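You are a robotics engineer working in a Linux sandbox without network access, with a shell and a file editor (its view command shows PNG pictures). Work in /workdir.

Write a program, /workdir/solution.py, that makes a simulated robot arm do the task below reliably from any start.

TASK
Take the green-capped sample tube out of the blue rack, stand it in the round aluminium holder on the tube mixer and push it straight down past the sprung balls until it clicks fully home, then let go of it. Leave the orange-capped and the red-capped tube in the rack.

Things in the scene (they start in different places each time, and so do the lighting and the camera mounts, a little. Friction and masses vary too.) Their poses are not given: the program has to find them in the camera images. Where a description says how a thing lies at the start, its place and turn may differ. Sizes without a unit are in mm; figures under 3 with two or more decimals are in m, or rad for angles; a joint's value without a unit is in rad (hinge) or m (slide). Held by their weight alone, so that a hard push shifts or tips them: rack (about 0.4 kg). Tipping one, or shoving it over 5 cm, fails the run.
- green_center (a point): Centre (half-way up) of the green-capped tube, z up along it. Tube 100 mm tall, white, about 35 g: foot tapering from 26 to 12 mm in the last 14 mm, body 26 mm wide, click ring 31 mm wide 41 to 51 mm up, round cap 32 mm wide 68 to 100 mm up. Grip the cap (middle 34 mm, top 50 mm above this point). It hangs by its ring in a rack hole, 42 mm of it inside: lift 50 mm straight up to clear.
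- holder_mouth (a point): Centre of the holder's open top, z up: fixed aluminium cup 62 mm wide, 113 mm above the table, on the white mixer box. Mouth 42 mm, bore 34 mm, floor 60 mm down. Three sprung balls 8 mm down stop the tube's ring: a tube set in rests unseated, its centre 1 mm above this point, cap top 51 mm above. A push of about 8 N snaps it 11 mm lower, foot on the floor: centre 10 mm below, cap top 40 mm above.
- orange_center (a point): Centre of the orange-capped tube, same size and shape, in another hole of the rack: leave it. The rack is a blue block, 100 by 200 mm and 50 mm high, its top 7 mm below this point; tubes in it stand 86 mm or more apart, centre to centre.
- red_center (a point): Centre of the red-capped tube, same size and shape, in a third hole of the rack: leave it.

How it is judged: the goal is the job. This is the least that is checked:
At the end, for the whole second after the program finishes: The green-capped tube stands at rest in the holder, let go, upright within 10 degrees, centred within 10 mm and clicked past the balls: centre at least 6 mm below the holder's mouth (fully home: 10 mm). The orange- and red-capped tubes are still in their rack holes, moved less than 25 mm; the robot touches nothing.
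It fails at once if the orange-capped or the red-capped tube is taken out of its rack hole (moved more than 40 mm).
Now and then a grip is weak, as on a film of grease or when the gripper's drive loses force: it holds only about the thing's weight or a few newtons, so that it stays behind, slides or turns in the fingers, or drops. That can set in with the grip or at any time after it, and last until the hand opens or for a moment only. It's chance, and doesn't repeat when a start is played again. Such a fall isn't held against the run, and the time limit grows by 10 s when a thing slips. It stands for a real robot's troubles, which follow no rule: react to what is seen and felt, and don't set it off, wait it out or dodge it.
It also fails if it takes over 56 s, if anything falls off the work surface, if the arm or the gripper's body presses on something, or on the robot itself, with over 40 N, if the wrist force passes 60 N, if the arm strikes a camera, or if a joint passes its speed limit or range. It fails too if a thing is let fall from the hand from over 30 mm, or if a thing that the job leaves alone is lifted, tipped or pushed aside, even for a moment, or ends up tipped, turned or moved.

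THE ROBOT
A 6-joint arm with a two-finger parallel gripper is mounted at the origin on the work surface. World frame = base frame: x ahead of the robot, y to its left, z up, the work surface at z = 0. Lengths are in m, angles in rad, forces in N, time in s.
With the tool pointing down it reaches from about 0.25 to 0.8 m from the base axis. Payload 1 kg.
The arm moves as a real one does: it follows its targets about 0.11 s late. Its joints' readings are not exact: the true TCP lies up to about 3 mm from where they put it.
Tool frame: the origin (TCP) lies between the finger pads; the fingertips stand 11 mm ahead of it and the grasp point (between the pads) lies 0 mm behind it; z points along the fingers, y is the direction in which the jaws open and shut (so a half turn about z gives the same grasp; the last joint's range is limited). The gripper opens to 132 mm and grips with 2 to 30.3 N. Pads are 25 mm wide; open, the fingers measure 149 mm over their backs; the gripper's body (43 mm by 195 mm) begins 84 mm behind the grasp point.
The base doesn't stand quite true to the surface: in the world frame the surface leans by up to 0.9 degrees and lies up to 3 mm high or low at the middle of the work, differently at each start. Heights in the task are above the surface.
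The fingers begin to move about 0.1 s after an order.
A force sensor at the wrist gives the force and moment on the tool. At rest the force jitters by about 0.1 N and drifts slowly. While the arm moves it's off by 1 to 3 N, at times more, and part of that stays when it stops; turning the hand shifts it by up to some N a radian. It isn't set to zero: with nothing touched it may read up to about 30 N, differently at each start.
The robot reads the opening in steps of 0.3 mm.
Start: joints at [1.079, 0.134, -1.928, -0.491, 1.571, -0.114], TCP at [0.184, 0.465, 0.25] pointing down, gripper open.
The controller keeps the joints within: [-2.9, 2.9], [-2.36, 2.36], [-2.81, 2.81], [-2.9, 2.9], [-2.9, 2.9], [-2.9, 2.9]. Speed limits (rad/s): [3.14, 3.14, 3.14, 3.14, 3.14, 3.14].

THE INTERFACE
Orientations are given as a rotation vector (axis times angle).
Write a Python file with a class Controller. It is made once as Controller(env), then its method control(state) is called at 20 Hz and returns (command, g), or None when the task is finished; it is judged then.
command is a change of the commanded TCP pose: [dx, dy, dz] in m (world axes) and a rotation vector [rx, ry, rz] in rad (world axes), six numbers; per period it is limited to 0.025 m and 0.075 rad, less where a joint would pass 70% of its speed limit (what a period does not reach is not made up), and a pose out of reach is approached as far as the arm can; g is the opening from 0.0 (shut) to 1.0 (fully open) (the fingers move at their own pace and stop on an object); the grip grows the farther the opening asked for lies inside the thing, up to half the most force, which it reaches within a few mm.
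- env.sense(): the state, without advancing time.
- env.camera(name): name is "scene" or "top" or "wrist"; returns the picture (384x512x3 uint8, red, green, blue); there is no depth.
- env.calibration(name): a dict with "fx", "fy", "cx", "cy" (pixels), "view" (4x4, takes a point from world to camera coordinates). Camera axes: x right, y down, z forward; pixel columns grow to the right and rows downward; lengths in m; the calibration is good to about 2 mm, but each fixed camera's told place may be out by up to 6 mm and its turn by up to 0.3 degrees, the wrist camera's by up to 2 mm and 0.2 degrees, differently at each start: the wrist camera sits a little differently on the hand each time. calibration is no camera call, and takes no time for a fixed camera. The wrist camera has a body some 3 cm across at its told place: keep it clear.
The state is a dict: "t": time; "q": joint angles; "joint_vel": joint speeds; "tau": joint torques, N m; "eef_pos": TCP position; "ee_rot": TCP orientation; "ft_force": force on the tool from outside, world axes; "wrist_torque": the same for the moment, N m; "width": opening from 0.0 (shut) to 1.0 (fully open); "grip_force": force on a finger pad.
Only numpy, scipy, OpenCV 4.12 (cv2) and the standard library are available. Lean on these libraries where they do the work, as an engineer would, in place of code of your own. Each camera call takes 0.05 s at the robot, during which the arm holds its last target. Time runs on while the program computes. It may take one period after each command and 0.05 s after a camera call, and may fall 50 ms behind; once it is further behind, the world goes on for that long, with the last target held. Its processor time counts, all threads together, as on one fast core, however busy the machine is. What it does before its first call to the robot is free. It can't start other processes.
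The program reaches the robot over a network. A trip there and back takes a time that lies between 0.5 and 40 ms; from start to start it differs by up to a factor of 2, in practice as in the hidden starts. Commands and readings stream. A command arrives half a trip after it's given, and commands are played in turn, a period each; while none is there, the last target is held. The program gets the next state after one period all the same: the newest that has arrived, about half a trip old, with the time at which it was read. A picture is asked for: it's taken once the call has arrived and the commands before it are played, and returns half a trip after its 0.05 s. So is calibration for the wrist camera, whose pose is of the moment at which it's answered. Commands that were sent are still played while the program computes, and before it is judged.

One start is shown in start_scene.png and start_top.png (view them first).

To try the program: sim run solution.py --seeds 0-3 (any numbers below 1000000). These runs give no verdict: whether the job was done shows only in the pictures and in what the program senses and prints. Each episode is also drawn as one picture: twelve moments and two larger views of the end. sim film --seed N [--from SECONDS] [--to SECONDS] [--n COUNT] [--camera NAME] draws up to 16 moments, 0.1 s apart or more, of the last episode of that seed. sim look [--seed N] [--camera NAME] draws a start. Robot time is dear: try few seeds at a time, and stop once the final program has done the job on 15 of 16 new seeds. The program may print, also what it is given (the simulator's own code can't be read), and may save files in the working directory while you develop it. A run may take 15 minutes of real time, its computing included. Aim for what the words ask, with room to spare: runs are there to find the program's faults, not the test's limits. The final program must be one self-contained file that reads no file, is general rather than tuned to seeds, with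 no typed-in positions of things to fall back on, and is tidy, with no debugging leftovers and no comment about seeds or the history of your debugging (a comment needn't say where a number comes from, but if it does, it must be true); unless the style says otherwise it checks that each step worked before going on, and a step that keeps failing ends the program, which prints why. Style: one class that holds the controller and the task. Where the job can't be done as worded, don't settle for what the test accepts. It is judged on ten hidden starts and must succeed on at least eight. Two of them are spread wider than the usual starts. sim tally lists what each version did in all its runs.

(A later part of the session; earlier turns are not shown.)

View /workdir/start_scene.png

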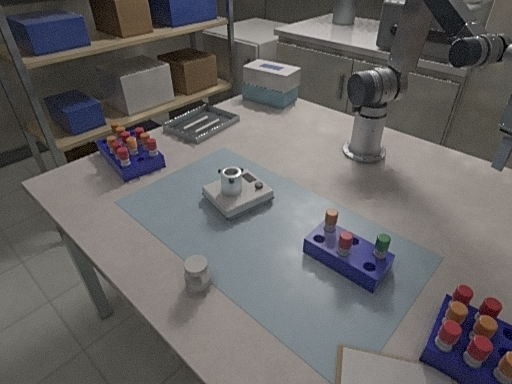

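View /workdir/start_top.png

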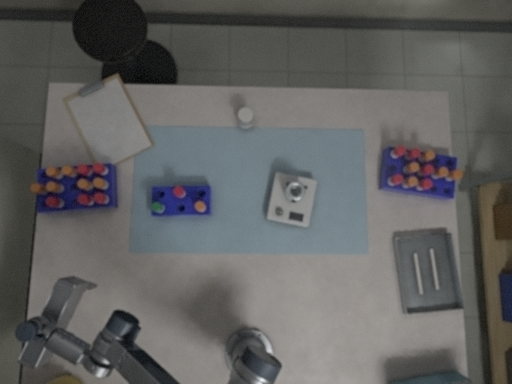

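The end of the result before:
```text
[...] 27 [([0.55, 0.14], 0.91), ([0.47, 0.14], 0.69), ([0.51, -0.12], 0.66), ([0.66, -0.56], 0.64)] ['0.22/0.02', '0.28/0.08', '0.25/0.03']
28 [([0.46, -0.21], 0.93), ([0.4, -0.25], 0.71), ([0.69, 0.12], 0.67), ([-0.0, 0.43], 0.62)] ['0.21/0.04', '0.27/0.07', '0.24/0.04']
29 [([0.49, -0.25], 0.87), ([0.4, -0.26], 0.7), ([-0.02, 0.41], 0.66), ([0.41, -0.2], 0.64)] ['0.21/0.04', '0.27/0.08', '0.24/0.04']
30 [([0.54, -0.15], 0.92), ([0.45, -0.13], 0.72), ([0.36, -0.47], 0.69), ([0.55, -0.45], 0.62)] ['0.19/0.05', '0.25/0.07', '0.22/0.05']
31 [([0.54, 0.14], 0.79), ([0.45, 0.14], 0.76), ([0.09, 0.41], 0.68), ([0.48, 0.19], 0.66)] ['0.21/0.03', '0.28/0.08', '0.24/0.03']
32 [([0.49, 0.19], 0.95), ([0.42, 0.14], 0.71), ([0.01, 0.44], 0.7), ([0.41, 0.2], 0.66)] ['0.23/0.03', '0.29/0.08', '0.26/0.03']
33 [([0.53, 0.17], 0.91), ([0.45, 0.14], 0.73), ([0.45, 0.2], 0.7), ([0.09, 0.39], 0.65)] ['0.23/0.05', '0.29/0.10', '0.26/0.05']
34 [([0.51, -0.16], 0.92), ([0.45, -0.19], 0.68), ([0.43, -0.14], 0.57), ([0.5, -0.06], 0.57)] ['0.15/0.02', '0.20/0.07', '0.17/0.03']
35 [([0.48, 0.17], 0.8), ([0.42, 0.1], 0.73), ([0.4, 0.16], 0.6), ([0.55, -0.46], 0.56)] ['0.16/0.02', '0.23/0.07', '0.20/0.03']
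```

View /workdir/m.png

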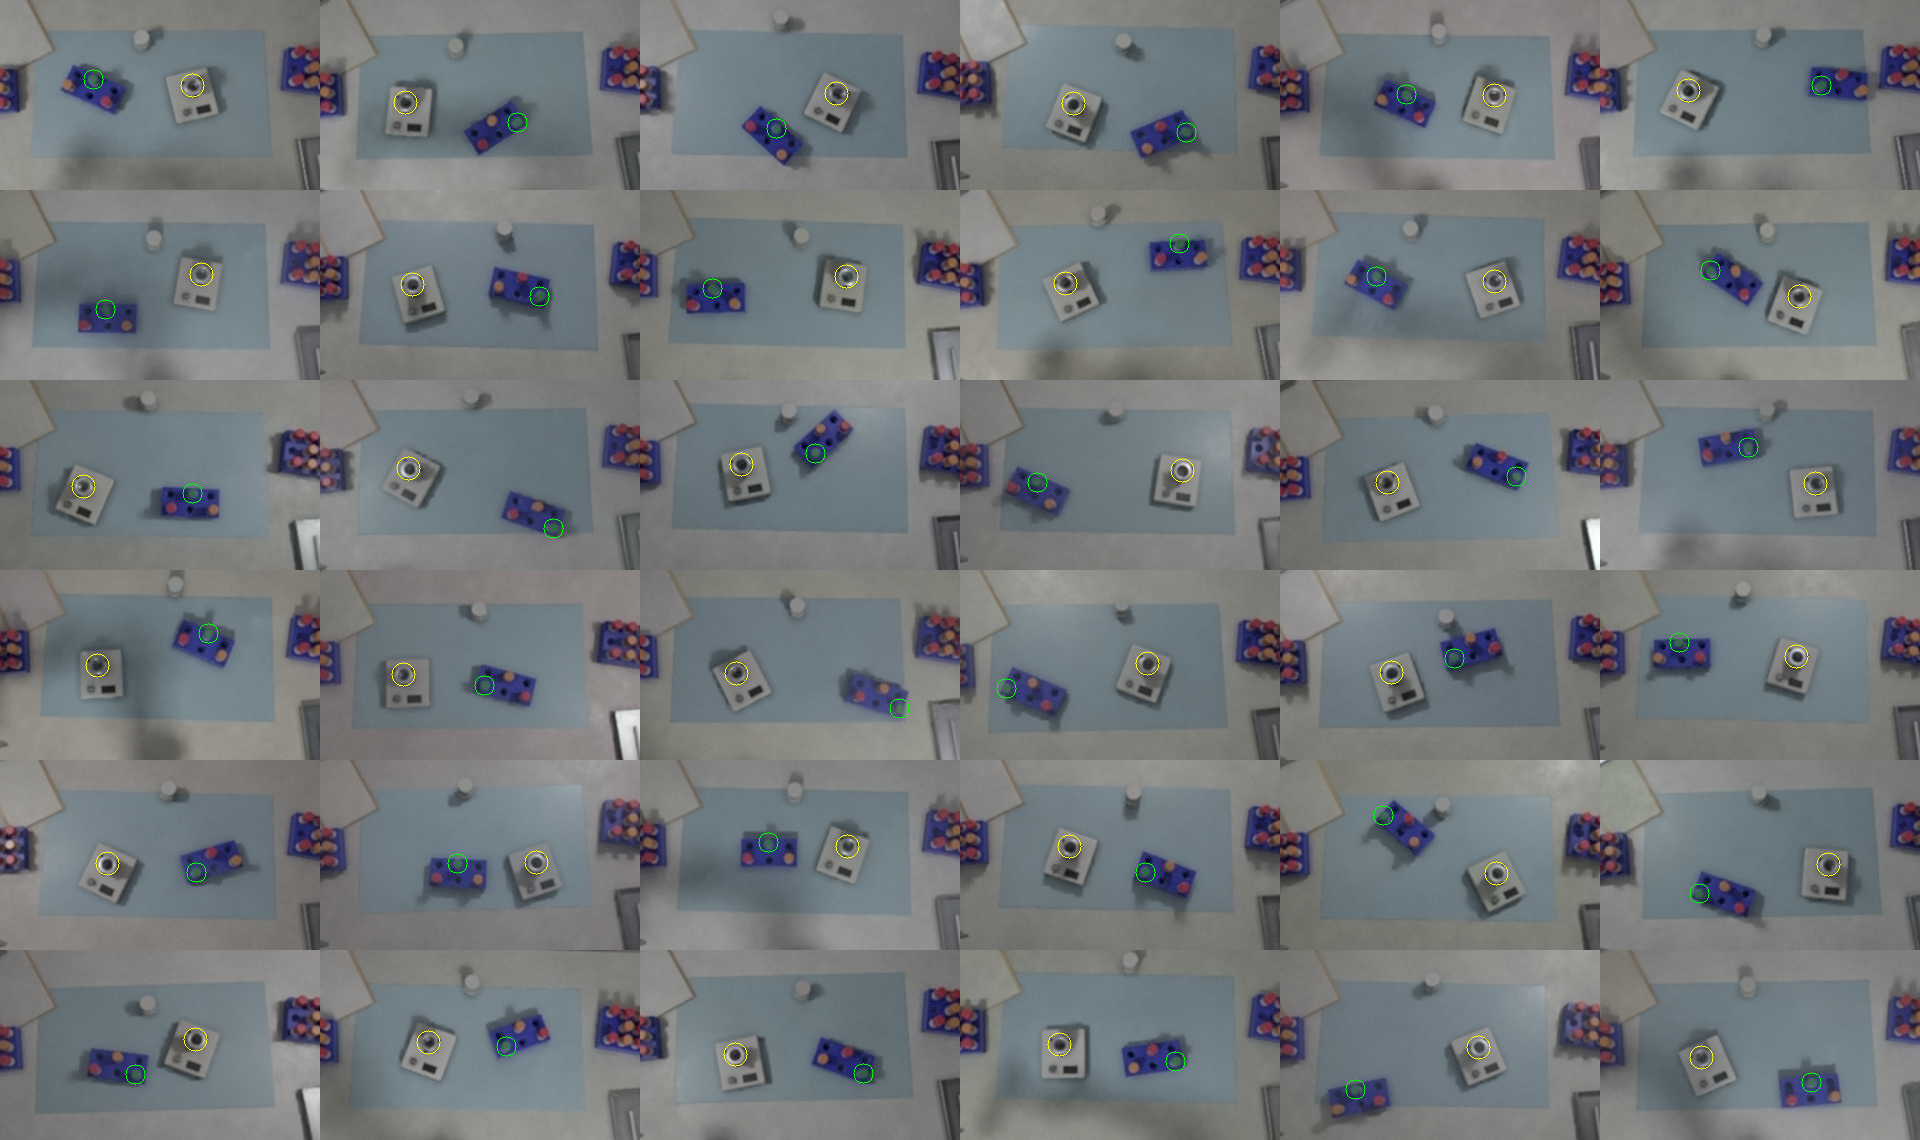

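```bash
cd /workdir; cat > solution.py <<'E'
"""Take the green-capped tube from its rack and click it home in the mixer's holder.

The top camera gives rough places and pairs of wrist pictures give exact ones. After each
handling step the tube is measured afresh, and the next step follows from where it is.

A hand pose is [x, y, z, yaw, tilt]. With no tilt the fingers point down and the wrist camera
lies towards the yaw's heading; a positive tilt leans the hand that way. The jaws stay level.
"""
from collections import Counter, namedtuple

import cv2
import numpy as np
from scipy.ndimage import map_coordinates
from scipy.optimize import least_squares
from scipy.spatial.transform import Rotation

PERIOD = 0.05
UP = np.array([0.0, 0.0, 1.0])
TRIES = 3

# The tube's place is always given by the centre of its cap.
CAP_RADIUS = 0.016
CAP_HALF_LENGTH = 0.016
BODY_RADIUS = 0.013
TUBE_LENGTH = 0.100
CAP_TO_FOOT = TUBE_LENGTH - CAP_HALF_LENGTH
RACK_HEIGHT = 0.050
CAP_OVER_RACK = 0.041
MOUTH_HEIGHT = 0.113
MOUTH_RADIUS = 0.019
RIM_RADIUS = 0.030
CAP_OVER_MOUTH = 0.024
SEATED_TOLERANCE = 0.0045

SHOULDER_HEIGHT, SHOULDER_OFFSET = 0.251, 0.057
WRIST_LINK, HAND_LENGTH = 0.156, 0.205
JAW_SPAN = 0.132
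CAMERA_OFFSET = 0.077

VIEW_HEIGHT = 0.16
CARRY_HEIGHT = 0.23
TOUCH_FORCE = 6.0
PUSH_FORCE = 18.0
FIRM_GRIP = 8.0

View = namedtuple("View", "image matrix eye")
Tube = namedtuple("Tube", "cap axis")
Grasp = namedtuple("Grasp", "pose width clearance")


def orientation(pose):
    return Rotation.from_euler("xyz", [np.pi, pose[4], pose[3]])


def reachable(pose):
    """Whether the arm takes this pose with a bent elbow, a raised wrist and the last joint in range."""
    side, _, fingers = orientation(pose).as_matrix().T
    wrist = pose[:3] - HAND_LENGTH * fingers
    distance = np.hypot(*wrist[:2])
    if distance < 0.21:
        return False
    swing = np.arctan2(wrist[1], wrist[0]) - np.arcsin(SHOULDER_OFFSET / distance)
    link = np.cross(fingers, [-np.sin(swing), np.cos(swing), 0])
    link /= np.linalg.norm(link)
    forearm_end = wrist - WRIST_LINK * link
    stretch = np.linalg.norm(forearm_end - SHOULDER_HEIGHT * UP)
    return bool(0.15 < stretch < 0.67 and forearm_end[2] > 0.12
                and link @ side > np.cos(2.75) and abs(pose[3] - swing) < np.pi)


def fingertip_drop(tilt):
    """How far the lowest corner of a finger lies below the TCP."""
    return 0.011 * np.cos(tilt) + 0.0125 * abs(np.sin(tilt))


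def project(view, points):
    image_points = points @ view.matrix[:, :3].T + view.matrix[:, 3]
    return image_points[..., :2] / image_points[..., 2:]


def on_level(view, pixels, height):
    """Where the rays through these pixels meet a level plane."""
    rays = np.insert(pixels, 2, 1.0, axis=-1) @ np.linalg.inv(view.matrix[:, :3]).T
    return view.eye + rays * (height - view.eye[2]) / rays[..., 2:]


def triangulate(views, pixels):
    point = cv2.triangulatePoints(views[0].matrix, views[1].matrix, *pixels).ravel()
    return point[:3] / point[3]


def plan_view(view, centre, half_size, step):
    """The picture redrawn on the level plane through centre, and its pixel-to-world matrix."""
    size = int(2 * half_size / step) + 1
    to_world = np.array([[step, 0, centre[0] - half_size], [0, step, centre[1] - half_size],
                         [0, 0, centre[2]], [0, 0, 1]])
    image = cv2.warpPerspective(view.image, view.matrix @ to_world, (size, size),
                                flags=cv2.INTER_LINEAR | cv2.WARP_INVERSE_MAP)
    return image, to_world[:3]


def find_circles(view, centre, half_size, step, radii, dark_inside=False, count=1):
    """Centres and scores (up to 1) of the best sets of level, concentric circles around centre."""
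    image, to_world = plan_view(view, centre, half_size, step)
    grey = cv2.GaussianBlur(np.minimum.reduce(cv2.split(image)).astype(np.float32), (0, 0), 1.0)
    slope = (cv2.Sobel(grey, -1, 1, 0) + 1j * cv2.Sobel(grey, -1, 0, 1)) / 8
    # Doubling the angles makes an edge count whichever side of it is the brighter.
    order, faint = (1, 0.07) if dark_inside else (2, 0.03)
    field = (slope / np.hypot(np.abs(slope), faint * grey.mean() + 0.1)) ** order
    reach = int(max(radii) / step) + 6
    y, x = np.mgrid[-reach:reach + 1, -reach:reach + 1] * step
    band = sum(np.exp(-0.5 * ((np.hypot(x, y) - r) / max(0.0007, 0.6 * step)) ** 2) for r in radii)
    kernel = band * np.exp(1j * order * np.arctan2(y, x)) / band.sum()
    score = cv2.filter2D(field.real, -1, kernel.real) + cv2.filter2D(field.imag, -1, kernel.imag)
    found = []
    for _ in range(count):
        _, best, _, pixel = cv2.minMaxLoc(score)
        found.append((to_world @ [*pixel, 1], best))
        cv2.circle(score, pixel, reach, -1, cv2.FILLED)
    return found


def green_pixels(view):
    """Pixels of the largest green patch, or None."""
    red, green, blue = cv2.split(cv2.blur(view.image, (3, 3)).astype(np.float32))
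    greenness = (green - np.maximum(red, 0.25 * red + 0.75 * blue)) / (green + 25)
    mask = greenness > max(0.08, 0.35 * greenness.max())
    _, labels, stats, _ = cv2.connectedComponentsWithStats(mask.astype(np.uint8))
    areas = stats[1:, cv2.CC_STAT_AREA]
    if areas.max(initial=0) < 8:
        return None
    return np.argwhere(labels == 1 + areas.argmax())[:, ::-1].astype(float)


def fit_standing_cap(views, patches, guess):
    """Fit a level circle to the outline of the cap's top; gives the cap's centre and the misfit."""
    angles = np.linspace(0, 2 * np.pi, 48, endpoint=False)
    compass = np.c_[np.cos(angles), np.sin(angles), np.zeros_like(angles)]
    outlines = [cv2.convexHull(patch.astype(np.float32))[:, 0] for patch in patches]
    # On the side that faces the camera the outline is the cap's wall, not its top.
    sides = [compass[compass @ (view.eye - guess) < 0.012] for view in views]

    def misfit(circle):
        top, radius = circle[:3], circle[3]
        return np.concatenate([((on_level(view, outline, top[2]) - top) @ side.T).max(axis=0) - radius
                               for view, outline, side in zip(views, outlines, sides)])

    fit = least_squares(misfit, [*guess, CAP_RADIUS], loss="soft_l1", f_scale=0.0005)
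    return fit.x[:3] - CAP_HALF_LENGTH * UP, np.sqrt(np.mean(fit.fun ** 2))


def fit_fallen_axis(views, cap):
    """Foot-to-cap direction that best puts the tube's white body between two edges in the views."""
    heading, rise = np.radians(np.mgrid[0:360:2, -30:61:5]).reshape(2, -1)
    axes = np.c_[np.cos(heading) * np.cos(rise), np.sin(heading) * np.cos(rise), np.sin(rise)]
    axes = axes[cap[2] - CAP_TO_FOOT * axes[:, 2] > 0]
    along = np.array([0.020, 0.025, 0.030, 0.035, 0.041, 0.047, 0.052, 0.057, 0.062, 0.067])
    radius = np.where((along > 0.033) & (along < 0.043), 0.0155, BODY_RADIUS)[:, None]
    spine = cap - along[:, None] * axes[:, None]
    score = np.zeros(len(axes))
    for view in views:
        image = cv2.GaussianBlur(view.image, (0, 0), 0.8)
        across = np.cross(axes, view.eye - cap)[:, None]
        across /= np.linalg.norm(across, axis=-1, keepdims=True)

        def colour(offset):
            pixels = project(view, spine + offset * across).astype(np.float32)
            return cv2.remap(image, pixels, None, cv2.INTER_LINEAR, borderMode=cv2.BORDER_REPLICATE).astype(float)

        for sign in (-1, 1):
            step = np.linalg.norm(colour(sign * (radius + 0.0012)) - colour(sign * (radius - 0.0012)), axis=-1)
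            score += np.mean(step / (step + 25), axis=1)
        middle = colour(0.0)
        score += np.mean(middle.min(axis=-1) / 255 - 2 * np.ptp(middle, axis=-1) / 255, axis=1)
    return axes[score.argmax()]


class Controller:
    """Runs the task as a generator that yields one command each period."""

    def __init__(self, env):
        self.env = env
        self.state = env.sense()
        side = Rotation.from_rotvec(self.state["ee_rot"]).apply([1, 0, 0])
        self.pose = np.r_[self.state["eef_pos"], np.arctan2(side[1], side[0]), 0.0]
        self.lookout = self.pose.copy()
        self.opening = JAW_SPAN / 2
        self.held = None
        self.mouth = None
        self.overview = None
        self.steps = self.task()

    def control(self, state):
        self.state = state
        return next(self.steps, None)

    def report(self, text):
        print(f"{self.state['t']:5.1f} s  {text}")

    # The task

    def task(self):
        try:
            guess = self.spot_cap(("top", "scene"))
            yield from self.find_holder()
            yield from self.seat_tube(guess)
            self.report("Done: the tube is home and let go.")
        except RuntimeError as error:
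            self.report(f"Giving up: {error}.")

    def seat_tube(self, guess):
        """Look at the tube and do what its place calls for, until it is seen to be home."""
        tries = Counter()
        while True:
            tube = yield from self.find_tube(guess)
            offset = tube.cap - self.mouth
            if np.hypot(*offset[:2]) < 0.012 and offset[2] > CAP_RADIUS:
                self.report(f"The cap's top is {1000 * (offset[2] + CAP_HALF_LENGTH):.1f} mm above the mouth.")
                if offset[2] < CAP_OVER_MOUTH + SEATED_TOLERANCE:
                    return
                step = self.push_again
            elif tube.axis[2] > 0.95:
                step = self.move_standing_tube
            else:
                step = self.move_fallen_tube
            name = step.__name__.replace("_", " ")
            tries[name] += 1
            if tries[name] > TRIES:
                raise RuntimeError(f"'{name}' did not work in {TRIES} tries")
            self.report(f"Step '{name}', try {tries[name]}.")
            try:
                guess = yield from step(tube)
            except RuntimeError as error:
                self.report(f"Trouble: {error}.")
                if self.held is not None:
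                    raise
                guess = None
            yield from self.release()

    def move_standing_tube(self, tube):
        grasp = Grasp(np.r_[tube.cap, 0, 0], 2 * CAP_RADIUS, 0.0)
        return (yield from self.bring_to_holder(tube, grasp, 0.0))

    def push_again(self, tube):
        yield from self.take(Grasp(np.r_[tube.cap, 0, 0], 2 * CAP_RADIUS, 0.0))
        return (yield from self.push_home(self.state["ft_force"]))

    def move_fallen_tube(self, tube):
        """Take the cap at a slant and turn the tube upright; where there's no room, shift it first."""
        clearance = self.map_obstacles()
        grasp = self.slanted_grasp(tube, clearance)
        if grasp is None:
            return (yield from self.shift_into_the_open(tube, clearance))
        return (yield from self.bring_to_holder(tube, grasp, grasp.pose[4] + np.arccos(tube.axis[2])))

    def bring_to_holder(self, tube, grasp, tilt):
        """Carry the tube over the holder, with the hand at the tilt that stands it up, and put it in."""
        hover = np.r_[self.mouth[:2], CARRY_HEIGHT, 0, tilt]
        if tilt:
            sideways = np.arctan2(self.mouth[1], self.mouth[0]) + np.array([-1, 1]) * np.pi / 2
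            hover[3] = min(sideways, key=lambda yaw: abs(yaw - grasp.pose[3]))
        in_hand = orientation(grasp.pose).inv().apply(tube.cap - grasp.pose[:3])
        hover[:2] -= orientation(hover).apply(in_hand)[:2]
        yield from self.take(grasp)
        yield from self.lift(grasp)
        yield from self.move(hover)
        yield from self.settle()
        # The jaws have centred the tube, so a sideways offset seen now is the camera's own error.
        jaws = orientation(hover).apply([0, 1, 0])
        hover[:3] -= np.clip(self.cap_in_hand() @ jaws, -0.004, 0.004) * jaws
        ahead = np.array([np.cos(hover[3]), np.sin(hover[3]), 0, 0, 0])
        for nudge in (0.0, 0.013, -0.013):
            yield from self.move(hover + nudge * ahead)
            yield from self.settle()
            free_force = self.state["ft_force"]
            if (yield from self.descend(self.mouth[2] + CAP_TO_FOOT - 0.018, TOUCH_FORCE, free_force)):
                return (yield from self.push_home(free_force))
            yield from self.move(np.r_[self.pose[:2], hover[2:]])
        yield from self.set_down(grasp.pose)
        raise RuntimeError("the tube's foot does not enter the holder")

    def push_home(self, free_force):
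        """Push until the holder's floor pushes back, or a sliding grip brings the fingers near the rim."""
        lowest = self.mouth[2] + fingertip_drop(self.pose[4]) + 0.004
        yield from self.descend(lowest, PUSH_FORCE, free_force, speed=0.025)
        yield from self.wait(0.15)
        return self.mouth + CAP_OVER_MOUTH * UP

    def shift_into_the_open(self, tube, clearance):
        """Pick a fallen tube straight up and lay it where it can be taken at a slant."""
        grasp = self.overhead_grasp(tube, clearance)
        heading = np.arctan2(tube.axis[1], tube.axis[0])
        places = []
        for bearing in np.arctan2(tube.cap[1], tube.cap[0]) + np.linspace(-0.9, 0.9, 7):
            for distance in (0.33, 0.42, 0.51):
                cap = np.array([distance * np.cos(bearing), distance * np.sin(bearing), CAP_RADIUS])
                for direction in (bearing - np.pi / 2, bearing + np.pi / 2):
                    turn = Rotation.from_rotvec((direction - heading) * UP)
                    laid = Tube(cap, np.array([np.cos(direction), np.sin(direction), 0]))
                    room = min(clearance(np.r_[cap - back * laid.axis, direction, 0], 0.08)
                               for back in (-0.05, 0, 0.05, 0.1))
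                    yaw = bearing + (grasp.pose[3] + direction - heading - bearing + np.pi) % (2 * np.pi) - np.pi
                    pose = np.r_[cap + turn.apply(grasp.pose[:3] - tube.cap), yaw, 0]
                    pose[2] = CAP_RADIUS - 0.004
                    if room > 0 and reachable(pose):
                        places.append((np.linalg.norm(cap - tube.cap) + 0.2 * abs(yaw - grasp.pose[3]), pose, laid))
        for _, pose, laid in sorted(places, key=lambda place: place[0]):
            if self.slanted_grasp(laid, clearance) is not None:
                yield from self.take(grasp)
                yield from self.lift(grasp, VIEW_HEIGHT)
                yield from self.set_down(pose)
                return laid.cap
        raise RuntimeError("there is no free place to lay the tube")

    # Choosing a grasp on a fallen tube

    def map_obstacles(self):
        """A function of hand pose and jaw opening: the hand's least height over the racks and the mixer."""
        half_size, step = 0.7, 0.004
        view, seen_mouth = self.overview
        low, _ = plan_view(view, (*seen_mouth[:2], RACK_HEIGHT), half_size, step)
        high, _ = plan_view(view, (*seen_mouth[:2], RACK_HEIGHT + CAP_OVER_RACK + 0.01), half_size, step)
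        from_mouth = np.hypot(*(np.indices(low.shape[:2]) * step - half_size))
        red, green, blue = cv2.split(low.astype(np.float32))
        racks = blue > 1.3 * np.maximum(red, green)
        mixer = (from_mouth < 0.13) & (blue < 1.07 * red)
        red, green, blue = cv2.split(high.astype(np.float32))
        caps = red > 1.25 * np.maximum(green, blue)
        heights = np.where(caps | (from_mouth < 0.038), MOUTH_HEIGHT, np.where(racks | mixer, RACK_HEIGHT, -0.02))
        heights = cv2.dilate(heights, np.ones((3, 3)))

        def clearance(pose, opening):
            finger = np.mgrid[-0.0125:0.0125:3j, opening / 2:opening / 2 + 0.009:2j, -0.084:0.011:11j]
            body = np.mgrid[-0.022:0.022:4j, -0.098:0.098:15j, -0.15:-0.084:4j]
            finger, body = finger.reshape(3, -1).T, body.reshape(3, -1).T
            points = pose[:3] + orientation(pose).apply(np.r_[finger, finger * [1, -1, 1], body])
            cells = (points[:, 1::-1] - self.mouth[1::-1] + half_size) / step
            return np.min(points[:, 2] - map_coordinates(heights, cells.T, order=0, mode="nearest"))

        return clearance

    def slanted_grasp(self, tube, clearance):
        """A clear grasp from over the cap's end that lets the hand stand the tube up, or None."""
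        yaw = np.arctan2(-tube.axis[1], -tube.axis[0])
        lean = np.arccos(tube.axis[2])
        for tilt in (-lean / 2, np.radians(60) - lean):
            pose = np.r_[tube.cap + (fingertip_drop(tilt) - 0.012) * UP, yaw, tilt]
            room = clearance(pose, 2 * CAP_RADIUS + 0.024)
            if room > 0.003 and reachable(pose) and reachable(np.r_[pose[:2], CARRY_HEIGHT, pose[3:]]):
                return Grasp(pose, 2 * CAP_RADIUS, room)
        return None

    def overhead_grasp(self, tube, clearance):
        """The roomiest grasp from above: across the ring, the cap or the body, or from end to end."""
        heading = np.arctan2(tube.axis[1], tube.axis[0])
        ways = [(0.036, 0, 0.031), (0.0, 0, 2 * CAP_RADIUS), (0.06, 0, 2 * BODY_RADIUS),
                (TUBE_LENGTH / 2 - CAP_HALF_LENGTH, np.pi / 2, TUBE_LENGTH)]
        grasps = []
        for back, turn, width in ways:
            for yaw in sorted(heading + turn + np.pi * np.arange(-2, 2), key=abs)[:2]:
                pose = np.r_[tube.cap - back * tube.axis + 0.003 * UP, yaw, 0]
                if reachable(pose):
                    grasps.append(Grasp(pose, width, clearance(pose, width + 0.024)))
        if not grasps:
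            raise RuntimeError("the fallen tube is out of reach")
        return max(grasps, key=lambda grasp: min(grasp.clearance, 0.005))

    # Handling

    def take(self, grasp):
        self.opening = grasp.width + 0.024
        yield from self.move(np.r_[grasp.pose[:2], self.pose[2], grasp.pose[3:]])
        yield from self.move(grasp.pose + np.r_[max(0.035, 0.015 - grasp.clearance) * UP, 0, 0])
        yield from self.settle()
        yield from self.descend(grasp.pose[2], TOUCH_FORCE, self.state["ft_force"])
        if self.pose[2] > grasp.pose[2] + 0.006:
            raise RuntimeError("something is in the fingers' way")
        yield from self.settle()
        self.opening = grasp.width - 0.018
        yield from self.wait(0.55)
        width = self.state["width"] * JAW_SPAN
        if abs(width - grasp.width) > 0.008:
            raise RuntimeError("the fingers missed the tube")
        if self.state["grip_force"] < FIRM_GRIP:
            raise RuntimeError("the grip is weak")
        self.held = width

    def lift(self, grasp, height=CARRY_HEIGHT):
        """Lift straight up; a tube that slides in the fingers is put back."""
        gripped_at = self.cap_in_hand()
        for stop in (self.pose[2] + 0.02, height):
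            yield from self.move(np.r_[self.pose[:2], stop, self.pose[3:]], speed=0.12)
            yield from self.wait(0.15)
            if np.linalg.norm(self.cap_in_hand() - gripped_at) > 0.002 or self.state["grip_force"] < FIRM_GRIP:
                yield from self.set_down(grasp.pose)
                raise RuntimeError("the tube slips in the fingers")

    def set_down(self, pose):
        """Lower the held tube at this pose until it is borne, and open the fingers."""
        yield from self.move(np.r_[pose[:2], self.pose[2], pose[3:]])
        yield from self.move(np.r_[pose[:2], min(self.pose[2], pose[2] + 0.06), pose[3:]], speed=0.12)
        yield from self.settle()
        yield from self.descend(pose[2], TOUCH_FORCE, self.state["ft_force"])
        yield from self.open_fingers()

    def open_fingers(self):
        if self.held is not None or self.state["grip_force"] > 0.5:
            self.opening = self.state["width"] * JAW_SPAN + 0.024
            self.held = None
            yield from self.wait(0.45)

    def release(self):
        """Let go and rise clear of everything on the table."""
        yield from self.open_fingers()
        if self.pose[2] < CARRY_HEIGHT:
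            height = np.clip(self.pose[2] + 0.065, VIEW_HEIGHT, CARRY_HEIGHT)
            yield from self.move(np.r_[self.pose[:2], height, self.pose[3:]])
        self.opening = JAW_SPAN / 2

    # Seeing

    def look(self, name):
        image = self.env.camera(name)
        told = self.env.calibration(name)
        pose = np.array(told["view"])
        lens = np.array([[told["fx"], 0, told["cx"]], [0, told["fy"], told["cy"]], [0, 0, 1]])
        return View(image, lens @ pose[:3], -pose[:3, :3].T @ pose[:3, 3])

    def look_twice(self, point, height):
        """Two wrist pictures: one with the camera over the point, one with the fingers over it."""
        over = np.r_[point[:2], height, 0, 0]
        aside = over - [CAMERA_OFFSET, 0, 0, 0, 0]
        if not reachable(aside):
            aside = over + [CAMERA_OFFSET, 0, 0, 0, 0]
        if self.pose[2] > height and np.linalg.norm(self.pose[:2] - self.mouth[:2]) < 0.06:
            yield from self.move(np.r_[aside[:2], self.pose[2], 0, 0])
        views = []
        for pose in (aside, over):
            yield from self.move(pose)
            yield from self.settle()
            views.append(self.look("wrist"))
        return views

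    def find_holder(self):
        top = self.look("top")
        candidates = find_circles(top, (0.4, 0, MOUTH_HEIGHT), 0.6, 0.003, [MOUTH_RADIUS - 0.001], True, 6)
        candidates = [place for place, _ in candidates if reachable(np.r_[place, 0, 0])]
        for place in candidates[:TRIES]:
            yield from self.move(np.r_[place[0] - 0.03, place[1], CARRY_HEIGHT, 0, 0])
            yield from self.settle()
            [(self.mouth, score)] = find_circles(self.look("wrist"), place, 0.14, 0.001, [MOUTH_RADIUS, RIM_RADIUS])
            if score < 0.36:
                continue
            views = yield from self.look_twice(self.mouth, VIEW_HEIGHT)
            for _ in range(2):
                rims = [find_circles(view, self.mouth, 0.042, 0.0004, [RIM_RADIUS])[0] for view in views]
                self.mouth = triangulate(views, [project(view, rim) for view, (rim, _) in zip(views, rims)])
            if min(score for _, score in rims) > 0.28 and abs(self.mouth[2] - MOUTH_HEIGHT) < 0.015:
                self.overview = top, min([*candidates, self.mouth + 0.02 * UP],
                                         key=lambda seen: np.linalg.norm(seen - self.mouth))
                self.report(f"The holder's mouth is at {self.mouth.round(4)}.")
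                return
        raise RuntimeError("the holder was not found")

    def spot_cap(self, cameras):
        """Rough place of the green cap from the first of these cameras that sees it, or None."""
        for name in cameras:
            view = self.look(name)
            patch = green_pixels(view)
            if patch is not None:
                return on_level(view, patch.mean(axis=0), RACK_HEIGHT + CAP_OVER_RACK / 2)
        return None

    def find_tube(self, guess):
        """Measure the tube with the wrist camera, searching for it first if need be."""
        for _ in range(TRIES + 1):
            if guess is None:
                yield from self.settle()
                guess = self.spot_cap(("wrist", "top", "scene"))
            if guess is None:
                yield from self.move(self.lookout)
                continue
            near_holder = np.linalg.norm(guess[:2] - self.mouth[:2]) < 0.09
            views = yield from self.look_twice(guess, self.mouth[2] + 0.085 if near_holder else VIEW_HEIGHT)
            patches = [green_pixels(view) for view in views]
            if any(patch is None for patch in patches):
                guess = None
                continue
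            centres = [patch.mean(axis=0) for patch in patches]
            centre = triangulate(views, centres)
            at_rest = np.linalg.norm(project(views[1], centre) - centres[1]) < 2.5 and -0.005 < centre[2] < 0.18
            if at_rest and np.linalg.norm(centre[:2] - guess[:2]) < 0.025:
                cap, misfit = fit_standing_cap(views, patches, centre)
                if misfit < 0.0009 and cap[2] > RACK_HEIGHT + CAP_RADIUS:
                    return Tube(cap, UP)
                return Tube(centre, fit_fallen_axis(views, centre))
            guess = centre if at_rest else None
        raise RuntimeError("the green-capped tube was not found at rest")

    def cap_in_hand(self):
        """Where the held cap is seen, relative to the TCP."""
        view = self.look("wrist")
        patch = green_pixels(view)
        if patch is None:
            self.held = None
            raise RuntimeError("the tube is not in the hand")
        tcp = view.eye - orientation(self.pose).apply(self.camera_mount)
        return on_level(view, patch.mean(axis=0), tcp[2]) - tcp

    # Moving

    def command(self, pose):
        if self.held is not None and self.state["width"] * JAW_SPAN < self.held - 0.01:
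            self.held = None
            raise RuntimeError("the tube has slipped out of the fingers")
        turn = orientation(pose) * orientation(self.pose).inv()
        change = np.r_[pose[:3] - self.pose[:3], turn.as_rotvec()]
        self.pose = pose
        return change, self.opening / JAW_SPAN

    def wait(self, seconds):
        for _ in range(round(seconds / PERIOD)):
            yield self.command(self.pose)

    def settle(self):
        yield from self.wait(0.25)
        for _ in range(10):
            if np.abs(self.state["joint_vel"]).max() < 0.01:
                break
            yield from self.wait(PERIOD)

    def move(self, goal, speed=0.25):
        """Move smoothly along a straight line that stays within reach."""
        start, change = self.pose, goal - self.pose
        if not all(reachable(start + share * change) for share in (0.25, 0.5, 0.75, 1)):
            raise RuntimeError(f"the way to {goal[:3].round(3)} is out of reach")
        length = np.linalg.norm(change[:3])
        duration = max(length / speed, np.linalg.norm(change[3:]) / 0.85, 2 * np.sqrt(length))
        for phase in np.linspace(0, np.pi, int(duration / PERIOD) + 2)[1:]:
            yield self.command(start + change * (1 - np.cos(phase)) / 2)

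    def descend(self, height, force_limit, free_force, speed=0.04):
        """Go down, giving way sideways; True if the height is reached before the force limit."""
        while self.pose[2] > height:
            force = self.state["ft_force"] - free_force
            if force[2] > force_limit:
                return False
            give = 0.00006 * (force[:2] - np.clip(force[:2], -2, 2))
            drop = speed * PERIOD * np.clip(1.2 - force[2] / force_limit, 0.3, 1)
            yield self.command(self.pose + [*np.clip(give, -0.0005, 0.0005), -min(drop, self.pose[2] - height + 1e-6), 0, 0])
        return True
E
python3 - <<'E'
s=open('/workdir/solution.py').read()
s=s.replace("""        self.lookout = self.pose.copy()
""","""        self.lookout = self.pose.copy()
        eye = np.linalg.inv(env.calibration("wrist")["view"])[:3, 3]
        self.camera_mount = orientation(self.pose).inv().apply(eye - self.pose[:3])
""")
open('/workdir/solution.py','w').write(s)
E
sed -i 's/s.position.copy()/s.pose.copy()/' wrap.py; sed -i "s/p\*1e3,(st\['eef_pos'\]-p)/p*1e3,(st['eef_pos']-p[:3])/" tr.py
cat >> wrap.py <<'E'
_fc=find_circles
def find_circles(*a,**k):
    r=_fc(*a,**k); print('   circ',round(r[0][1],2),end=''); return r
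_fs=fit_standing_cap
def fit_standing_cap(*a):
    r=_fs(*a); print('   cap',r[0],'misfit %.2f'%(r[1]*1e3)); return r
_ci=Base.cap_in_hand
def _c(s):
    r=_ci(s); print('   hand',(r[:2]*1e3).round(1),end=''); return r
Base.cap_in_hand=_c
E
cat solution.py wrap.py > dev.py; sim run dev.py --seeds 4,6-10
```

```text
seed 4: ran (22.09 s)
  peaks (forces smoothed over 0.04 s; joint_speed as a share of its limit): {'wrist_N': 20.81, 'joint_speed': 0.33}
  printed:
    key 5605
       circ 0.86   circ 0.69   circ 0.37   circ 0.39   circ 0.41   circ 0.41  5.5 s  The holder's mouth is at [ 0.5412 -0.1893  0.115 ].
       cap [0.5415 0.1074 0.0927] misfit 0.29
      8.0 s  Step 'move standing tube', try 1.
       hand [-3.2  0.2]   hand [-3.1  0.1]   hand [-3.3  0.6]   hand [-3.2  0.3]   cap [ 0.5427 -0.1891  0.1409] misfit 0.26
     20.7 s  The cap's top is 41.9 mm above the mouth.
     20.7 s  Done: the tube is home and let go.
seed 6: ran (22.67 s)
  peaks (forces smoothed over 0.04 s; joint_speed as a share of its limit): {'wrist_N': 20.07, 'joint_speed': 0.31}
  printed:
    key 17803
       circ 0.82   circ 0.65   circ 0.38   circ 0.41   circ 0.41   circ 0.44  5.7 s  The holder's mouth is at [ 0.5792 -0.1655  0.117 ].
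       cap [0.4563 0.1509 0.0959] misfit 0.24
      8.4 s  Step 'move standing tube', try 1.
       hand [-3.1 -0.7]   hand [-3.4 -0.8]   hand [-3.3 -0.8]   hand [-2.8 -0.5]   cap [ 0.5804 -0.1658  0.1408] misfit 0.28
     21.3 s  The cap's top is 39.8 mm above the mouth.
     21.3 s  Done: the tube is home and let go.
seed 7: ran (21.77 s)
  peaks (forces smoothed over 0.04 s; joint_speed as a share of its limit): {'wrist_N': 22.19, 'joint_speed': 0.26}
  printed:
    key 911
       circ 0.93   circ 0.69   circ 0.46   circ 0.48   circ 0.54   circ 0.51  4.3 s  The holder's mouth is at [0.5232 0.2211 0.1181].
       cap [ 0.5013 -0.2015  0.0924] misfit 0.20
      7.3 s  Step 'move standing tube', try 1.
       hand [-1.7  0.9]   hand [-1.6  0.8]   hand [-1.2  0.9]   hand [-1.3  0.7]   cap [0.523  0.2225 0.1435] misfit 0.40
     20.4 s  The cap's top is 41.4 mm above the mouth.
     20.4 s  Done: the tube is home and let go.
seed 8: ran (23.58 s)
  peaks (forces smoothed over 0.04 s; joint_speed as a share of its limit): {'wrist_N': 20.39, 'joint_speed': 0.32}
  printed:
    key 30938
       circ 0.88   circ 0.73   circ 0.49   circ 0.56   circ 0.5   circ 0.57  5.8 s  The holder's mouth is at [ 0.5664 -0.1878  0.114 ].
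       cap [0.5111 0.2586 0.0925] misfit 0.30
      8.8 s  Step 'move standing tube', try 1.
       hand [-2.5  1. ]   hand [-2.3  1. ]   hand [-2.5  1. ]   hand [-2.6  1. ]   cap [ 0.5676 -0.1871  0.139 ] misfit 0.34
     22.2 s  The cap's top is 41.0 mm above the mouth.
     22.2 s  Done: the tube is home and let go.
seed 9: ran (22.32 s)
  peaks (forces smoothed over 0.04 s; joint_speed as a share of its limit): {'wrist_N': 19.72, 'joint_speed': 0.28}
  printed:
    key 13265
       circ 0.88   circ 0.62   circ 0.49   circ 0.48   circ 0.48   circ 0.47  4.7 s  The holder's mouth is at [0.5478 0.1606 0.1131].
       cap [ 0.679  -0.2341  0.0924] misfit 0.24
      7.5 s  Step 'move standing tube', try 1.
       hand [-3.2 -1. ]   hand [-2.9 -0.8]   hand [-3.6 -0.3]   hand [-3.1 -0.8]   cap [0.5488 0.16   0.1357] misfit 0.35
     21.0 s  The cap's top is 38.6 mm above the mouth.
     21.0 s  Done: the tube is home and let go.
seed 10: ran (23.0 s)
  peaks (forces smoothed over 0.04 s; joint_speed as a share of its limit): {'wrist_N': 20.75, 'joint_speed': 0.34}
  printed:
    key 25695
       circ 0.83   circ 0.66   circ 0.5   circ 0.49   circ 0.52   circ 0.49  5.6 s  The holder's mouth is at [ 0.5312 -0.2136  0.114 ].
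       cap [0.5369 0.1854 0.0939] misfit 0.18
      8.5 s  Step 'move standing tube', try 1.
       hand [-3.   1.3]   hand [-2.9  1.4]   hand [-3.5  1.9]   hand [-2.7  1.7]   cap [ 0.5315 -0.2116  0.136 ] misfit 0.25
     21.6 s  The cap's top is 38.0 mm above the mouth.
     21.6 s  Done: the tube is home and let go.
seed 4 drawn, picture: /workdir/pics/film_13_4.png
seed 6 drawn, picture: /workdir/pics/film_13_6.png
seed 7 drawn, picture: /workdir/pics/film_13_7.png
seed 8 drawn, picture: /workdir/pics/film_13_8.png
seed 9 drawn, picture: /workdir/pics/film_13_9.png
seed 10 drawn, picture: /workdir/pics/film_13_10.png
6 run
```

View /workdir/pics/film_13_4.png

```bash
cd /workdir; cat > click.py <<'E'
import pickle,sys,numpy as np,cv2
img=np.full((900,1400,3),255,np.uint8)
for n,k in enumerate(sys.argv[1:]):
    rec,log=pickle.load(open(f'data/r_{k}.pkl','rb'))
    held=[l for l in log if l[0]['grip_force']>1]
    g=np.array([l[0]['grip_force'] for l in held]); L=held[-75:]; z0=L[0][0]['ft_force']
    F=np.array([l[0]['ft_force']-z0 for l in L]); z=np.array([l[0]['eef_pos'][2] for l in L]); z=(z-z[-1])*1e3
    print(k,'grip min',g[1:-2].min().round(1),'max lateral',np.abs(F[:,:2]).max(0).round(1))
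    print('  ',' '.join('%.0f:%.0f'%(a,b) for a,b in zip(z[-32:],F[-32:,2])))
E
python3 click.py 5605 17803 911 30938 13265 25695
```

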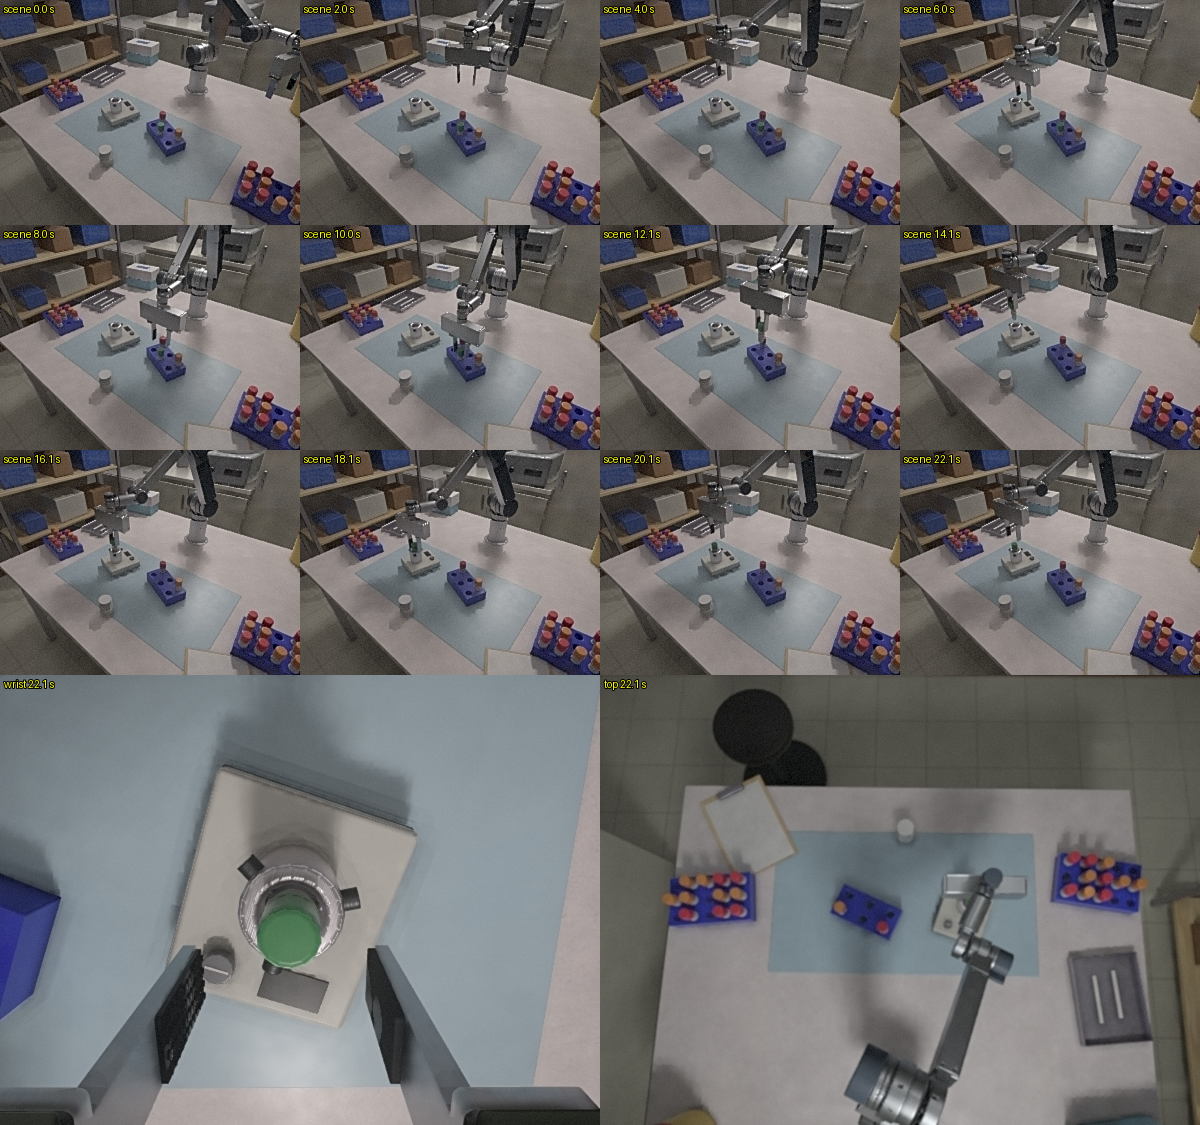

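```text
5605 grip min 15.1 max lateral [3.7 4.1]
   22:-0 20:-1 19:-0 18:-0 17:0 15:-0 14:-1 13:-0 12:1 11:4 11:8 10:9 9:5 7:6 6:1 4:1 2:0 1:0 1:8 1:11 1:13 1:15 0:16 0:17 0:17 0:18 0:19 0:20 0:20 -0:20 -0:20 0:20
17803 grip min 15.1 max lateral [3.9 5. ]
   22:0 20:1 19:0 18:-0 17:0 15:0 14:-0 13:-0 12:2 11:4 11:8 10:8 9:4 8:6 6:-1 4:-2 2:-1 1:4 1:8 1:11 1:13 1:14 0:15 0:16 0:16 0:17 0:18 0:19 -0:20 -0:20 0:20 0:20
911 grip min 15.1 max lateral [6.5 2.2]
   24:0 23:0 21:0 20:1 19:-0 18:-0 16:-0 15:-1 14:0 13:0 12:2 11:7 10:8 10:7 8:5 7:6 6:0 4:1 2:1 1:1 1:9 1:11 0:14 0:16 0:17 0:17 0:21 0:21 0:22 0:21 0:22 0:21
30938 grip min 15.1 max lateral [2.9 5.9]
   23:-1 21:-0 20:-0 19:0 18:0 16:0 15:0 14:0 13:0 12:3 11:6 10:7 9:4 8:7 7:0 5:0 3:0 1:-1 1:7 1:10 1:12 1:13 0:14 0:16 0:17 0:18 0:18 0:20 0:20 0:20 0:20 0:20
13265 grip min 15.1 max lateral [5.  3.9]
   24:0 23:0 22:0 21:0 19:0 18:0 17:0 16:0 14:-1 13:0 12:1 11:5 11:8 10:5 8:5 8:7 6:-0 4:0 2:0 1:2 1:8 1:11 1:14 0:15 0:16 0:18 0:18 0:18 -0:20 -0:20 -0:20 0:20
25695 grip min 14.9 max lateral [4.9 6.4]
   24:1 23:3 21:1 20:1 19:1 17:1 16:1 15:1 14:1 12:1 11:6 11:8 10:9 10:9 9:8 8:8 7:3 5:1 3:0 2:0 1:7 1:11 0:13 0:15 0:17 0:18 0:20 0:19 0:19 0:19 0:19 0:19
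```

```bash
cd /workdir; cat > topple.py <<'E'

_bring=Base.bring_to_holder
def bring(s,tube,grasp,tilt):
    if getattr(s,'toppled',False):
        print('   tube',tube,'grasp',grasp,'tilt',tilt)
        return (yield from _bring(s,tube,grasp,tilt))
    s.toppled=True
    rng=np.random.default_rng(int(s.key)+SALT)
    cl=s.map_obstacles()
    for _ in range(3000):
        p=np.r_[rng.uniform(.36,.62),rng.uniform(-.25,.25),0.075,rng.uniform(-2.4,2.4),rng.choice([-.6,.6])]
        foot=p[:3]+orientation(p).apply([0,0,.084])
        pts=[foot+u*(p[:3]-foot)*[1,1,0] for u in (0,.7,1.4,2.1)]
        gap=lambda o:min(cl(np.r_[q[:2],.02,p[3],0],w) for q in pts for w in o)
        if reachable(p) and reachable(np.r_[p[:2],CARRY_HEIGHT,p[3:]]) and cl(p,.056)>.005 and min(cl(np.r_[q[:2],.045,p[3],0],w) for q in pts for w in (0,.02))>0 and (not TIGHT or gap((.06,))<0): break
    print('   laying at',p)
    yield from s.take(grasp); yield from s.lift(grasp)
    t=s.state['t']
    p[2]=.065
    yield from s.set_down(p)
    print('   test detour %.1f s'%(s.state['t']-t))
    raise RuntimeError('TEST topple')
Base.bring_to_holder=bring
_og=Base.overhead_grasp
def og(s,t,c):
    r=_og(s,t,c); print('   overhead',t,r); return r
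Base.overhead_grasp=og
E
(cat solution.py wrap.py; echo "SALT=0;TIGHT=False"; cat topple.py) > dev.py; sim run dev.py --seeds 11-13
```

```text
seed 11: ran (42.33 s, 0.05 s of it while the program computed)
  peaks (forces smoothed over 0.04 s; joint_speed as a share of its limit): {'wrist_N': 19.19, 'joint_speed': 0.42}
  printed:
    key 17828
       circ 0.89   circ 0.69   circ 0.52   circ 0.48   circ 0.52   circ 0.49  5.2 s  The holder's mouth is at [ 0.4924 -0.1352  0.112 ].
       cap [0.5851 0.1648 0.09  ] misfit 0.18
      7.7 s  Step 'move standing tube', try 1.
       laying at [ 0.414   0.2366  0.075  -2.2133  0.6   ]
       hand [-2.5 -0.4]   hand [-2.3 -0.5]   hand [-0.9 -0.9]   test detour 5.9 s
     17.9 s  Trouble: TEST topple.
       cap [0.3891 0.2169 0.0018] misfit 1.57
     24.5 s  Step 'move fallen tube', try 1.
       tube Tube(cap=array([0.3893, 0.2165, 0.0171]), axis=array([-0.5507, -0.8164,  0.1736])) grasp Grasp(pose=array([ 0.3893,  0.2165,  0.0197,  0.9774, -0.3491]), width=0.032, clearance=np.float64(0.025136424542275625)) tilt 1.0471975511965976
       hand [ 0.7 -0.7]   hand [ 1.6 -0.4]   hand [ 0.8 -0.8]   hand [3.4 7.9]   cap [ 0.4908 -0.1365  0.134 ] misfit 0.25
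     40.9 s  The cap's top is 38.0 mm above the mouth.
     40.9 s  Done: the tube is home and let go.
seed 12: stopped at 56.00 s: out of time (56.0 s, 0.05 s of it while the program computed)
  peaks (forces smoothed over 0.04 s; joint_speed as a share of its limit): {'wrist_N': 19.17, 'joint_speed': 0.62}
  printed:
    key 8746
       circ 0.79   circ 0.64   circ 0.49   circ 0.54   circ 0.52   circ 0.54  4.1 s  The holder's mouth is at [0.4902 0.2275 0.1151].
       cap [ 0.4717 -0.1346  0.0934] misfit 0.25
      6.8 s  Step 'move standing tube', try 1.
       laying at [ 0.6127  0.0604  0.075   0.072  -0.6   ]
       hand [-2.7  0.2]   hand [-2.6  0.2]   hand [-2.6  0. ]   test detour 4.1 s
     15.2 s  Trouble: TEST topple.
       cap [0.5869 0.0605 0.0162] misfit 1.46
     18.3 s  Step 'move fallen tube', try 1.
       tube Tube(cap=array([0.5872, 0.0606, 0.0319]), axis=array([-0.9397,  0.    ,  0.342 ])) grasp Grasp(pose=array([ 0.5872,  0.0606,  0.0329, -0.    , -0.1745]), width=0.032, clearance=np.float64(0.03992410904079087)) tilt 1.0471975511965976
       hand [ 1.  -0.7]   hand [ 1.8 -0.7]   hand [ 0.8 -0.8]   hand [  7.5 -18.5]   cap [0.4828 0.2493 0.1558] misfit 0.62
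     36.9 s  Step 'move standing tube', try 2.
       tube Tube(cap=array([0.4828, 0.2493, 0.1558]), axis=array([0., 0., 1.])) grasp Grasp(pose=array([0.4828, 0.2493, 0.1558, 0.    , 0.    ]), width=0.032, clearance=0.0) tilt 0.0
       hand [-1.8  0.6]   hand [-1.9  1.2]   hand [-1.9  1. ]   hand [-2.1  1. ]   cap [0.6556 0.2329 0.0186] misfit 1.32
     52.9 s  Step 'move fallen tube', try 2.
       overhead Tube(cap=array([0.6557, 0.2331, 0.0285]), axis=array([0.9653, 0.0337, 0.2588])) Grasp(pose=array([0.6209, 0.2319, 0.0222, 0.0349, 0.    ]), width=0.031, clearance=np.float64(0.031210804152378514))
       hand [34.3  1.8]
seed 13: ran (39.78 s, 0.05 s of it while the program computed)
  peaks (forces smoothed over 0.04 s; joint_speed as a share of its limit): {'wrist_N': 1.37, 'joint_speed': 0.31}
  printed:
    key 10459
       circ 0.95   circ 0.68   circ 0.5   circ 0.49   circ 0.55   circ 0.54  4.5 s  The holder's mouth is at [0.547  0.2161 0.1161].
       cap [ 0.3494 -0.2588  0.0939] misfit 0.19
      7.9 s  Step 'move standing tube', try 1.
       laying at [ 0.5764 -0.0449  0.075  -0.273  -0.6   ]
       hand [-4.5 -0.6]   hand [-3.2 -0.6]   hand [-2.2 -0.7] 15.1 s  Trouble: the tube slips in the fingers.
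       cap [ 0.3488 -0.2586  0.0933] misfit 0.15
     17.9 s  Step 'move standing tube', try 2.
       tube Tube(cap=array([ 0.3488, -0.2586,  0.0933]), axis=array([0., 0., 1.])) grasp Grasp(pose=array([ 0.3488, -0.2586,  0.0933,  0.    ,  0.    ]), width=0.032, clearance=0.0) tilt 0.0
       hand [-5.2 -0.6]   hand [-3.7 -0.7]   hand [-2.6 -0.8] 25.3 s  Trouble: the tube slips in the fingers.
       cap [ 0.3484 -0.2584  0.0932] misfit 0.16
     28.2 s  Step 'move standing tube', try 3.
       tube Tube(cap=array([ 0.3484, -0.2584,  0.0932]), axis=array([0., 0., 1.])) grasp Grasp(pose=array([ 0.3484, -0.2584,  0.0932,  0.    ,  0.    ]), width=0.032, clearance=0.0) tilt 0.0
       hand [-4.9 -0.5]   hand [-3.6 -0.7]   hand [-2.6 -0.7] 35.5 s  Trouble: the tube slips in the fingers.
       cap [ 0.3478 -0.2583  0.0931] misfit 0.18
     38.4 s  Giving up: 'move standing tube' did not work in 3 tries.
seed 11 drawn, picture: /workdir/pics/film_16_11.png
seed 12 drawn, picture: /workdir/pics/film_16_12.png
seed 13 drawn, picture: /workdir/pics/film_16_13.png
3 run
```

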